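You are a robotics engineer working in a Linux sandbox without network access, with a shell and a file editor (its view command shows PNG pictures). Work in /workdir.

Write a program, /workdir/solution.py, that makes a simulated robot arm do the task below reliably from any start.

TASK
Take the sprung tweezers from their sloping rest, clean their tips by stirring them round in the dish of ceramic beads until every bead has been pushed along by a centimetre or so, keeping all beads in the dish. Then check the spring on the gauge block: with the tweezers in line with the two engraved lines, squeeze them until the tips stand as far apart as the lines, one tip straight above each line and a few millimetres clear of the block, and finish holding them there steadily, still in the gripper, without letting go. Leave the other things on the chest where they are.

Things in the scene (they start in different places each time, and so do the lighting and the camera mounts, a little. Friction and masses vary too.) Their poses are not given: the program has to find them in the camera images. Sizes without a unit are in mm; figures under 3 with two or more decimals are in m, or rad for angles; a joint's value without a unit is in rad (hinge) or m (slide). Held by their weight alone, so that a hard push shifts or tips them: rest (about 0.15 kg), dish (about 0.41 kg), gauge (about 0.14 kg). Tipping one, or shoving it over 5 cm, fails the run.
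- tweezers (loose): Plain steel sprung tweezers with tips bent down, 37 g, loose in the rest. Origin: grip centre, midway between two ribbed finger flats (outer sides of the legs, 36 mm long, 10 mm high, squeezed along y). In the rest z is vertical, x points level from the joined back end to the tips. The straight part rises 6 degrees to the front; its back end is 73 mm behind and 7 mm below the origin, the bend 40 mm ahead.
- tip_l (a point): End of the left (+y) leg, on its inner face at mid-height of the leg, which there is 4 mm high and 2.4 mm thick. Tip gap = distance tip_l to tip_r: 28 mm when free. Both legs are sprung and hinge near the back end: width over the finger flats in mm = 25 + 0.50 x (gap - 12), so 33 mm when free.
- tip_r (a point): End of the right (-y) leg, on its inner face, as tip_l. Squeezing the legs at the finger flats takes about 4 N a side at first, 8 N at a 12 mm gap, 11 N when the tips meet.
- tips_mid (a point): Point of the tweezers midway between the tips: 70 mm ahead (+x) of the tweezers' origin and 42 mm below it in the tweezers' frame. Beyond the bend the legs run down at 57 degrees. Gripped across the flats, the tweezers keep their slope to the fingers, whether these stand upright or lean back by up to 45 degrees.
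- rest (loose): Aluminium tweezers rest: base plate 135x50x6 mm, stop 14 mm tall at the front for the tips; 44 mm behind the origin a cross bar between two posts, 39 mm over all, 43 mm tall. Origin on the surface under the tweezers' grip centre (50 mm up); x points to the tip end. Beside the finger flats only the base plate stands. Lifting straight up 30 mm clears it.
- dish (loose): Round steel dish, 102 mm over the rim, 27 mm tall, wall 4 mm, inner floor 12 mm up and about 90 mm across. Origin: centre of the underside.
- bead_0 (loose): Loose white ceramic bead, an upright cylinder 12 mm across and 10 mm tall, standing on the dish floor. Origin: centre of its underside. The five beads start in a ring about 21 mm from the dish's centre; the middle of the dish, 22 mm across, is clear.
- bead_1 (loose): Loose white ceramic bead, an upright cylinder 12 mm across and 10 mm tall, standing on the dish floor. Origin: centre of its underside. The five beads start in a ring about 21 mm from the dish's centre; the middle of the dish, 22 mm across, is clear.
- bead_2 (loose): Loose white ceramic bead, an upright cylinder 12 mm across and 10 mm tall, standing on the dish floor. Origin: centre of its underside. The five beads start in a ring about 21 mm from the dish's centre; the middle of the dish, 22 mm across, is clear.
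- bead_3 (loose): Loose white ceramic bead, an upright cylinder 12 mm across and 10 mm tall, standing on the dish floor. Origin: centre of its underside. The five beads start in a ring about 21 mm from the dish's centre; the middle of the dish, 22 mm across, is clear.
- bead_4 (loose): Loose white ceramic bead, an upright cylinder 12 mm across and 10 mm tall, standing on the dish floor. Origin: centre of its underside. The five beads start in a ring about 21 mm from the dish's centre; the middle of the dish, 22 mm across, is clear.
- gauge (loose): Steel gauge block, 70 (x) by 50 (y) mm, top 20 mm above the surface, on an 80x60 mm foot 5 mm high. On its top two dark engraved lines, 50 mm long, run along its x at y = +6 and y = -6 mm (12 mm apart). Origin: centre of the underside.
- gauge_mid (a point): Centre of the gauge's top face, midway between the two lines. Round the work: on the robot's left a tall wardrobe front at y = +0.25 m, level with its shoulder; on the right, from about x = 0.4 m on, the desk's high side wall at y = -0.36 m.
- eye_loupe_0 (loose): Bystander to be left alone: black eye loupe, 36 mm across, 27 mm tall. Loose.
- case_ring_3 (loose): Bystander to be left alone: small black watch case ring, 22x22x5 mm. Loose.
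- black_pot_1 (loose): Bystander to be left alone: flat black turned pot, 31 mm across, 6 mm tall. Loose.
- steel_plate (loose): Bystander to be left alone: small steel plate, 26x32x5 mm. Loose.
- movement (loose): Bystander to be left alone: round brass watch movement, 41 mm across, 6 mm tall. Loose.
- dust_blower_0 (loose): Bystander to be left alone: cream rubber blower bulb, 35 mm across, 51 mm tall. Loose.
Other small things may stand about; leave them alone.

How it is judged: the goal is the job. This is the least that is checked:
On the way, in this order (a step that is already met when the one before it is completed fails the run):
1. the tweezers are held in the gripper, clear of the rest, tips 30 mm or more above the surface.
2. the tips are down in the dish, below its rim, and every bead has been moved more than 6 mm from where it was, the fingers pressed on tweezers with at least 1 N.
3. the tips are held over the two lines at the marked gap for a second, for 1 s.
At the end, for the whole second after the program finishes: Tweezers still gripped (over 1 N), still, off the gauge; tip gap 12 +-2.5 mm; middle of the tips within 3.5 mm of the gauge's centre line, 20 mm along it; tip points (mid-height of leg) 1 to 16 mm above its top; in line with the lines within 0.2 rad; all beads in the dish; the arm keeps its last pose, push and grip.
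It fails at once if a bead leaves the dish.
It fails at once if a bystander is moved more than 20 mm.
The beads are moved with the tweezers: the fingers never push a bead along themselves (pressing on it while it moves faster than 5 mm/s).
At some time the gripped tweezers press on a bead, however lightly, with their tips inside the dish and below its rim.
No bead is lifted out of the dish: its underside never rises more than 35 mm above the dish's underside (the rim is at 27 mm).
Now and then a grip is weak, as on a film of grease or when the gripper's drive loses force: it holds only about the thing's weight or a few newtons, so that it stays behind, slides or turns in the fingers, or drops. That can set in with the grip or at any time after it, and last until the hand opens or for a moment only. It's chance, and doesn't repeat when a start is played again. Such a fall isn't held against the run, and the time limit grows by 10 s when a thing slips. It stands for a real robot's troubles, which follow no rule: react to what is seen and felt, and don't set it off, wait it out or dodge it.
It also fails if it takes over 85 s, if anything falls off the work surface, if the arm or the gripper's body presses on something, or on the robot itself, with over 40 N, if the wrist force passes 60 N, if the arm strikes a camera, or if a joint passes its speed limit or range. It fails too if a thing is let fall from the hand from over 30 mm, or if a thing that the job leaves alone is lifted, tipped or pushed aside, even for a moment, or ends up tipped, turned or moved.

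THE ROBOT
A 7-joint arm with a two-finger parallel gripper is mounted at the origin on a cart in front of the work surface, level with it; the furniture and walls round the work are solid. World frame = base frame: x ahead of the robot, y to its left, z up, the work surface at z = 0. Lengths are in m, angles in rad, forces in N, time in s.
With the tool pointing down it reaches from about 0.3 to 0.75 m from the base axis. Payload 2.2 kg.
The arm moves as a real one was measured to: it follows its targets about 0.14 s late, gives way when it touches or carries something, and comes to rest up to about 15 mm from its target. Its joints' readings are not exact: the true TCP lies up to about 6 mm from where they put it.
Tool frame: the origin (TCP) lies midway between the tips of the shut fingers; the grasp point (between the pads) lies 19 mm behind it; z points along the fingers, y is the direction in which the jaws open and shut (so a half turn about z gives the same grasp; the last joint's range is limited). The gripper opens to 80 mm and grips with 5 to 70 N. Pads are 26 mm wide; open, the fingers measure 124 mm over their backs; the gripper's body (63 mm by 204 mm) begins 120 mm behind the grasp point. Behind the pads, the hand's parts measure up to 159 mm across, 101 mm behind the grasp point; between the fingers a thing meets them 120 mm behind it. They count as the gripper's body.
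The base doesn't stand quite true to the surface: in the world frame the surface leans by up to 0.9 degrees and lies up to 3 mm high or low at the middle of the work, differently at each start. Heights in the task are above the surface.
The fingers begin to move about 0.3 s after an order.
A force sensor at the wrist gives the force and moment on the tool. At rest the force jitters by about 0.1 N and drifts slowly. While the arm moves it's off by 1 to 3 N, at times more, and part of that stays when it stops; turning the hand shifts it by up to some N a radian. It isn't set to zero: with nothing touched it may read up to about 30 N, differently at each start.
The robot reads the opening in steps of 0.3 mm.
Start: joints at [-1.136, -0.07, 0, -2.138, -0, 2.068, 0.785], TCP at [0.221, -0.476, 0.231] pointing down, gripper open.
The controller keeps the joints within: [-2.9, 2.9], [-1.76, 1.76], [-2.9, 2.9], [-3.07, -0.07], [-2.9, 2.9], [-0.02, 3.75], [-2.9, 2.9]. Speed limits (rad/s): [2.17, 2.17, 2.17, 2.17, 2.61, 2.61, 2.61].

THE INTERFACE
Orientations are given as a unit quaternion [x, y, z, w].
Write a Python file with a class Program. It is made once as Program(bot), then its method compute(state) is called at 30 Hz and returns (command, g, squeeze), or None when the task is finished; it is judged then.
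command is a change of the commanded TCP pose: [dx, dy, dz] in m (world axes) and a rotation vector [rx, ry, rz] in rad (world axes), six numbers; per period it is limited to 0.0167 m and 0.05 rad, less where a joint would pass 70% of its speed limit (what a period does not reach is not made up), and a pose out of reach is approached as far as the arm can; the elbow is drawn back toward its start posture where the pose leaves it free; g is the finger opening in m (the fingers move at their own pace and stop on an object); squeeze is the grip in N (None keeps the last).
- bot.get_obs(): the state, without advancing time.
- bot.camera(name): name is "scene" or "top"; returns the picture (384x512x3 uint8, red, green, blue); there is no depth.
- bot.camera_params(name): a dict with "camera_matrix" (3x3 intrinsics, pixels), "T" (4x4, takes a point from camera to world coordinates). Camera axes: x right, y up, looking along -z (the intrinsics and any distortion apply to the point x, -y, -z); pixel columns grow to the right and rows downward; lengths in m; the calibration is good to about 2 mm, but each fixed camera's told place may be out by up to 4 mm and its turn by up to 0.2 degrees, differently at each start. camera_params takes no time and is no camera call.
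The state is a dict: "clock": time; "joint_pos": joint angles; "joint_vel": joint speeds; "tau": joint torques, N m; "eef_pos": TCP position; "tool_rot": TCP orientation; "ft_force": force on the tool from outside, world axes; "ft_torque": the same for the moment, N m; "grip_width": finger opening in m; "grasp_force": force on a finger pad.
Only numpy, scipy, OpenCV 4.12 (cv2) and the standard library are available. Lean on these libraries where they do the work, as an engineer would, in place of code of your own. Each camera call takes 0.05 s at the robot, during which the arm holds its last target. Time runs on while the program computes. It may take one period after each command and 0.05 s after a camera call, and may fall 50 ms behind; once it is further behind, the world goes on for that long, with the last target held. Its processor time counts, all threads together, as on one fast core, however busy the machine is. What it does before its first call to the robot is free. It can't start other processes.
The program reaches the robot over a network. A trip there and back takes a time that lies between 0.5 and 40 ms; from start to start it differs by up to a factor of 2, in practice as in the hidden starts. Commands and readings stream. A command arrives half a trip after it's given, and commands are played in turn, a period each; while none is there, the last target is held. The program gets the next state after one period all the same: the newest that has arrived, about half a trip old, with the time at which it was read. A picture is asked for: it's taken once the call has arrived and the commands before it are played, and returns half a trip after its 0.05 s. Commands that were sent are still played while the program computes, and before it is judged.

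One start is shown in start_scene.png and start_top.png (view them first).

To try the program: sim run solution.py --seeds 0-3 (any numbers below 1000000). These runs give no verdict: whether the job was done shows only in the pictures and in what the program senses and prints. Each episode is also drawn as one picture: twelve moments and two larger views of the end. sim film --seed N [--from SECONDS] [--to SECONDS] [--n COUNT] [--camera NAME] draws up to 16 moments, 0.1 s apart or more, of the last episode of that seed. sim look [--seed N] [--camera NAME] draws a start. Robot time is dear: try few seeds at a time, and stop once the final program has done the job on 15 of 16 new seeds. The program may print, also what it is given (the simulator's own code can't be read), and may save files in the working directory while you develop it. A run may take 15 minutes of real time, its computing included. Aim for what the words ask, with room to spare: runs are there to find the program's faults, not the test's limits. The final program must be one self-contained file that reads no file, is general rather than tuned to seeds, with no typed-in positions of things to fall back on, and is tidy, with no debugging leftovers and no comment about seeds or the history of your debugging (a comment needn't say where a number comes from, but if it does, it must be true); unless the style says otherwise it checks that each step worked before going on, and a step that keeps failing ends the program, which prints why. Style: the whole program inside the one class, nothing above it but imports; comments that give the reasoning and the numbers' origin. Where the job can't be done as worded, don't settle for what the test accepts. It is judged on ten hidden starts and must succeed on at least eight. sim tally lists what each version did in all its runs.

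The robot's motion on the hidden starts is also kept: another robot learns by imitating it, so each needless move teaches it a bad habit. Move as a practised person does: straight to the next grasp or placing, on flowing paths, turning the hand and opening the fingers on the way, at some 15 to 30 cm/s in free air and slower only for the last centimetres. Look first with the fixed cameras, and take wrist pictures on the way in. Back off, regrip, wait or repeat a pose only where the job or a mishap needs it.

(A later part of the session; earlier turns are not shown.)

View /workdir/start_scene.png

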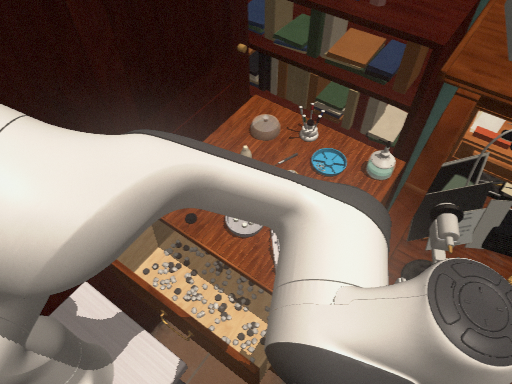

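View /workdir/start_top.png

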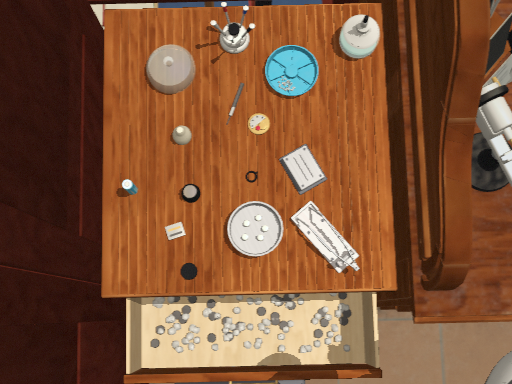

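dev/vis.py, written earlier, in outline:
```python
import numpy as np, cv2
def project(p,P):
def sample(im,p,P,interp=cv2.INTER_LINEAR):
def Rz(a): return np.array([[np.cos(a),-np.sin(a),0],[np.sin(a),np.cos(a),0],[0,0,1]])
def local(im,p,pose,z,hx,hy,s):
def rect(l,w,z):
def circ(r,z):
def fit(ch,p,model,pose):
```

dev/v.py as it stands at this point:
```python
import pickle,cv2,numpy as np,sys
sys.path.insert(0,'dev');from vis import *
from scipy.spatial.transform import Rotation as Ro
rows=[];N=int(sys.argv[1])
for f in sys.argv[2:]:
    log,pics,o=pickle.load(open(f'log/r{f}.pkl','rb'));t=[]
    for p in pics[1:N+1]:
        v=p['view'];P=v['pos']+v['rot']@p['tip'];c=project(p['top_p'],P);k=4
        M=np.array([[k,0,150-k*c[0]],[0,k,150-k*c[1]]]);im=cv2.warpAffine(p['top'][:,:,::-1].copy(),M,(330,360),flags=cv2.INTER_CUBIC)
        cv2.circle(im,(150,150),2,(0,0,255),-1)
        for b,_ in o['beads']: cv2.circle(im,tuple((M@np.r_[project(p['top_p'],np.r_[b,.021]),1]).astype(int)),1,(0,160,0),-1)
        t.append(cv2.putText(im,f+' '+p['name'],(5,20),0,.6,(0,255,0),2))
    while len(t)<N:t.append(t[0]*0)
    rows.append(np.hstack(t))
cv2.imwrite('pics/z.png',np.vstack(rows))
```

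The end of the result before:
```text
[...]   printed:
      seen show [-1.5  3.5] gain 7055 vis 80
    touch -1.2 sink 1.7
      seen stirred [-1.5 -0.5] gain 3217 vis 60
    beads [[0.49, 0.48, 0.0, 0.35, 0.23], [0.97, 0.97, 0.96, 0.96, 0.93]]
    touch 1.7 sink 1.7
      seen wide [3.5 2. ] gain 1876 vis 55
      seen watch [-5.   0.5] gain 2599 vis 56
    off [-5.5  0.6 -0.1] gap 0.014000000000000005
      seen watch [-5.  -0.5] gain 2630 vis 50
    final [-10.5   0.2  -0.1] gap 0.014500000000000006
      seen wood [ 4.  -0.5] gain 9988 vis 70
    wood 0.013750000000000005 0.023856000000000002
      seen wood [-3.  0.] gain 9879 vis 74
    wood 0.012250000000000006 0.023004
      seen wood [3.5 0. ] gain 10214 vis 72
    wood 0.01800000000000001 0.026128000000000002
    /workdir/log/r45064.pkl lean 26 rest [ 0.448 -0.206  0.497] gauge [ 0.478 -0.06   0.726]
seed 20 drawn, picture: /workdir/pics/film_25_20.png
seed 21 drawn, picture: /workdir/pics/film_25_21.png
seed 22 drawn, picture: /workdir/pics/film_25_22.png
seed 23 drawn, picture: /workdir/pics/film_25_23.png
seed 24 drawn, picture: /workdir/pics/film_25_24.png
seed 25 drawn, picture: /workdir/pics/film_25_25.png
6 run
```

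```bash
cd /workdir; python3 - <<'E'
s=open('dev/v.py').read()
s=s.replace("for p in pics[1:N+1]:","names=sys.argv[1].split(',');sel=[[p for p in pics if p['name']==n][:1] for n in names] if not names[0].isdigit() else [pics[1:N+1]]\n    for p in sum(sel,[]):").replace("N=int(sys.argv[1])","N=int(sys.argv[1]) if sys.argv[1].isdigit() else len(sys.argv[1].split(','))")
s=s.replace("(330,360)","(330,320)")
open('dev/v.py','w').write(s)
E
python3 dev/v.py show,stirred,wide,done,wood 33945 84703 39901 54250 93417 45064; python3 dev/plot.py log/r33945.pkl
```

View /workdir/pics/z.png

View /workdir/pics/plot.png

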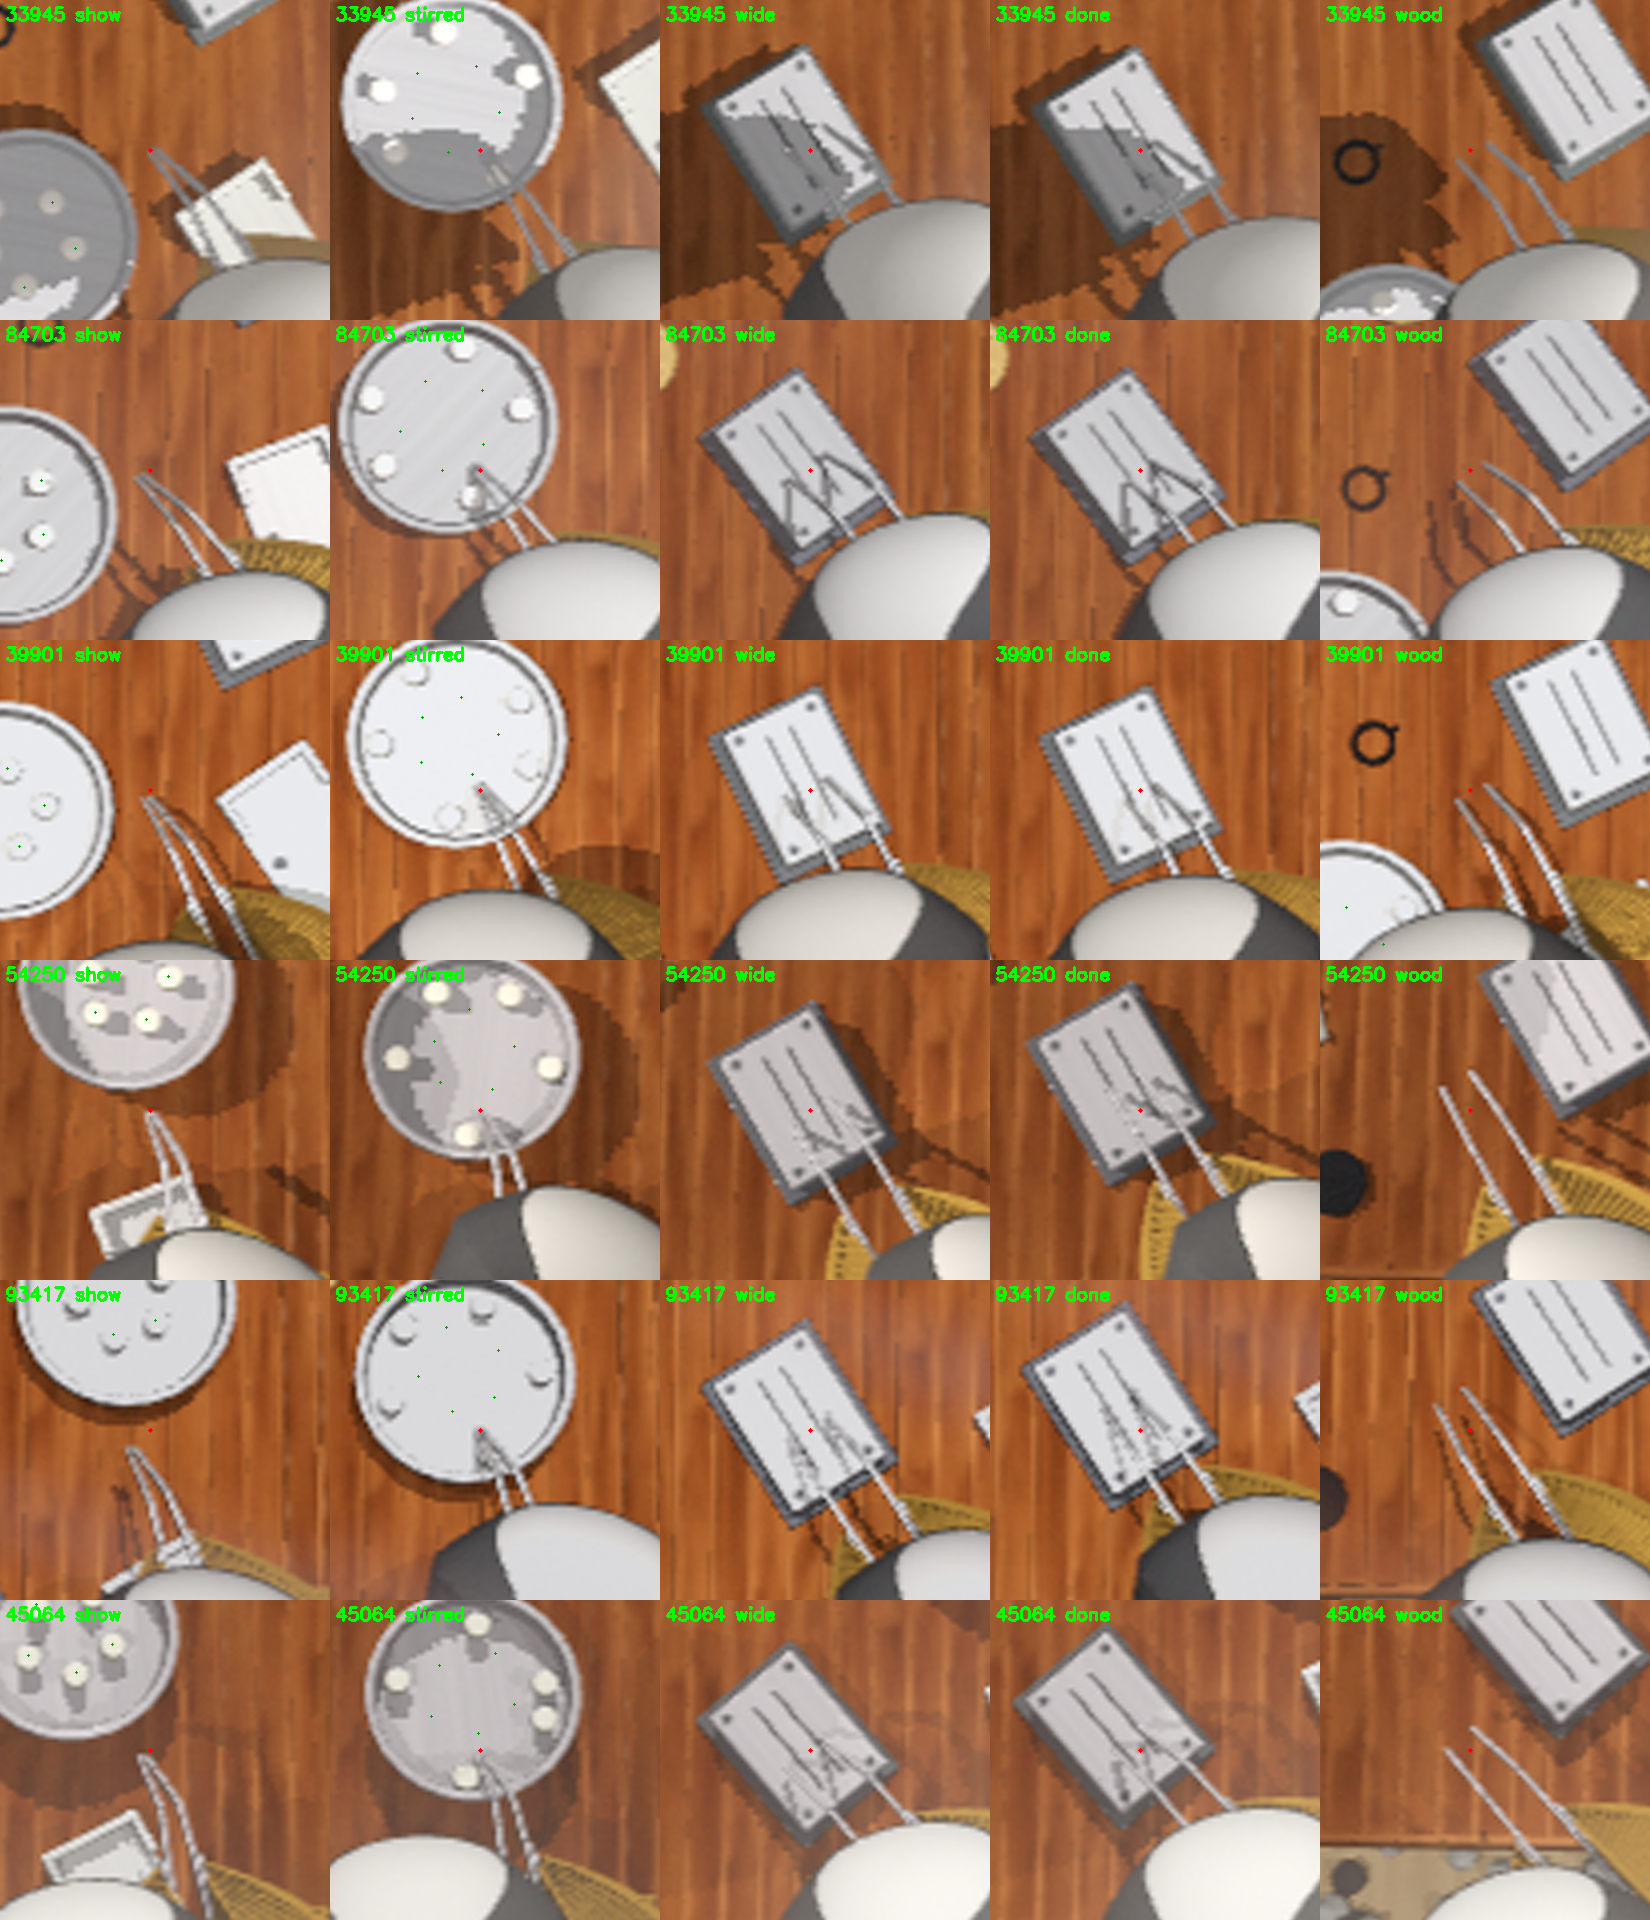

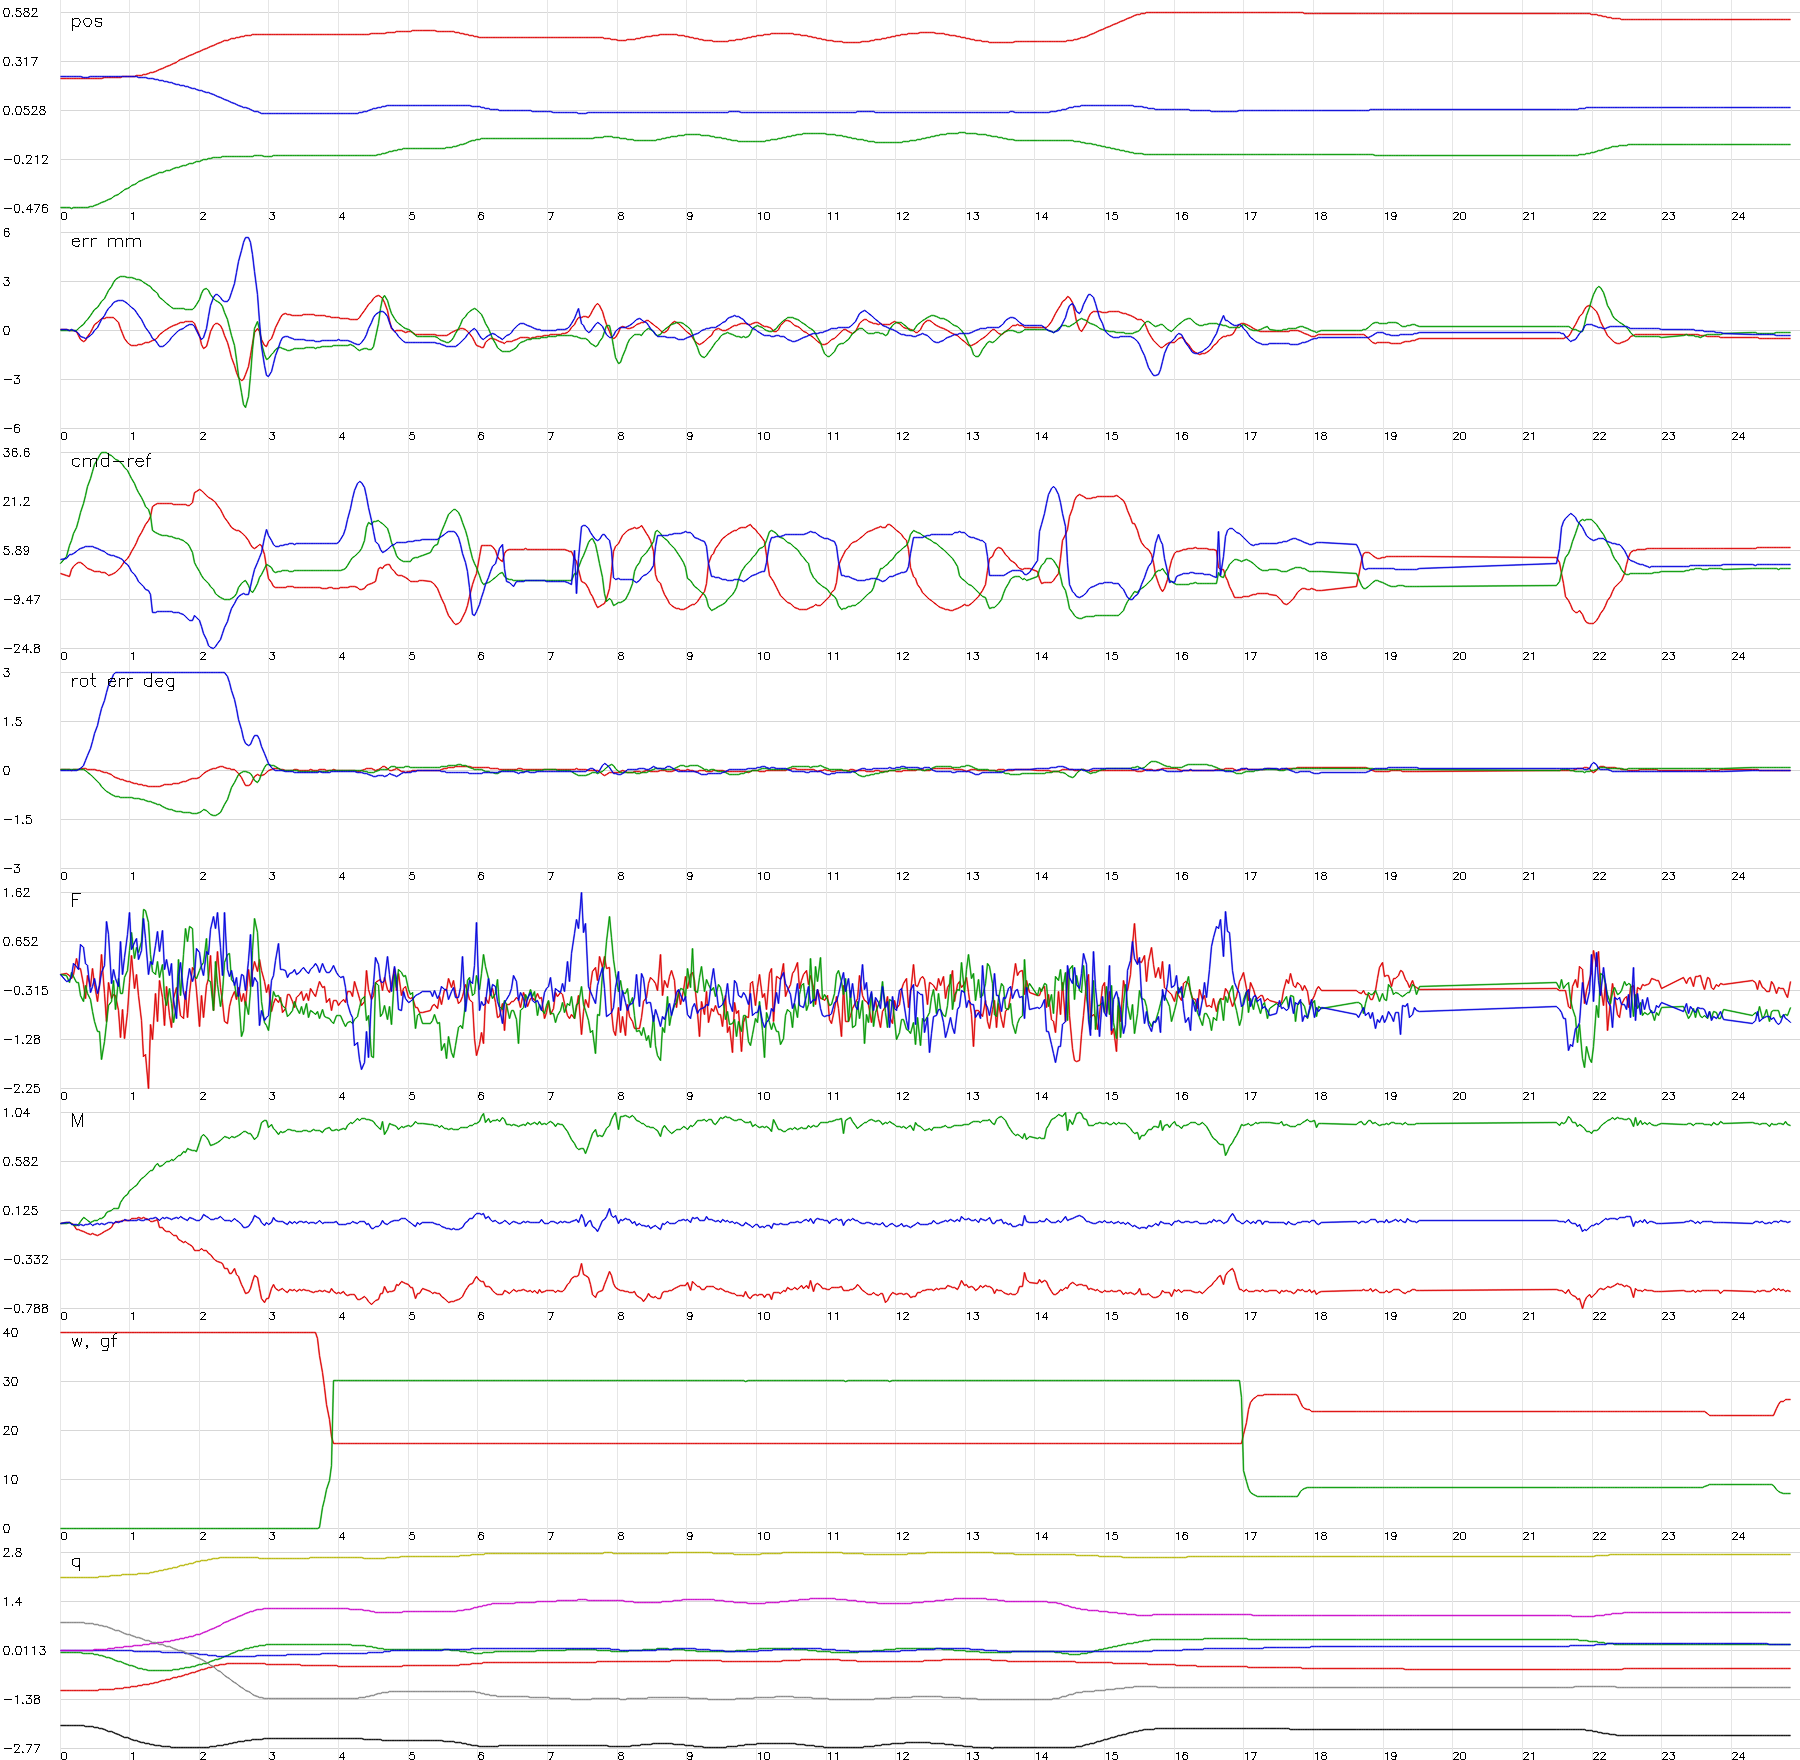

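```bash
cd /workdir/dev; cat > gap.py <<'E'
import pickle,glob,sys,numpy as np,cv2
from vis import *
from scipy.optimize import least_squares
from scipy.spatial.transform import Rotation as Ro
from scipy.special import erf
np.set_printoptions(precision=1,suppress=True,linewidth=150)
res={}
for f in sorted(glob.glob('../log/r*.pkl')):
    log,pics,o=pickle.load(open(f,'rb'));bg=pics[0]['top'].astype('f')
    tip0=[p for p in pics if p['name']=='stirred'][0]['tip']
    for p in pics:
        if p['name'] not in('wood','show'):continue
        v=p['view'];A=v['rot']@Ro.from_euler('ZYX',[0,-o['lean'],np.pi]).as_matrix().T;tip=v['pos']+v['rot']@tip0
        im=p['top'].astype('f');ch=im[...,2]-.3*im[...,0];out=[]
        y=np.arange(-.018,.018,.00025)
        for x0 in (.032,.044,.052,.060,.066):
            X,Y=np.meshgrid(x0+np.arange(-.003,.0031,.0005),y);Z=np.interp(X,[-.073,.04,.07],[-.007,.004,-.042])
            pr=sample(ch,p['top_p'],(np.dstack([X,Y,Z])-[.07,0,-.042])@A.T+tip).mean(1);yy=y*1e3
            g=lambda c,s:np.exp(-.5*((yy-c)/s)**2);h=max(2,(v['width']*1e3-17)*1.1)
            r=least_squares(lambda q:q[0]+q[1]*g(q[3]+q[4]/2,q[5])+q[2]*g(q[3]-q[4]/2,q[5])-pr,[0,80,80,0,2*h+3,1.3]);out.append(r.x[4])
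        res.setdefault(round(v['width']*1e3),[]).append(out)
for k,v in sorted(res.items()): print(k,np.median(v,0),np.std(v,0))
E
python3 gap.py
```

```text
17 [9.6 7.9 6.3 4.9 3.8] [4.2 0.5 0.4 0.4 2.9]
23 [17.5 16.5 15.6 14.6 14.2] [  0.2   0.4   0.5   0.5 149.8]
24 [19.  18.1 17.1 16.3 15.7] [ 0.2  0.3  0.5  0.5 63.3]
26 [22.  21.6 21.  20.4 20.3] [  0.2   0.1   0.4   0.4 143.9]
```

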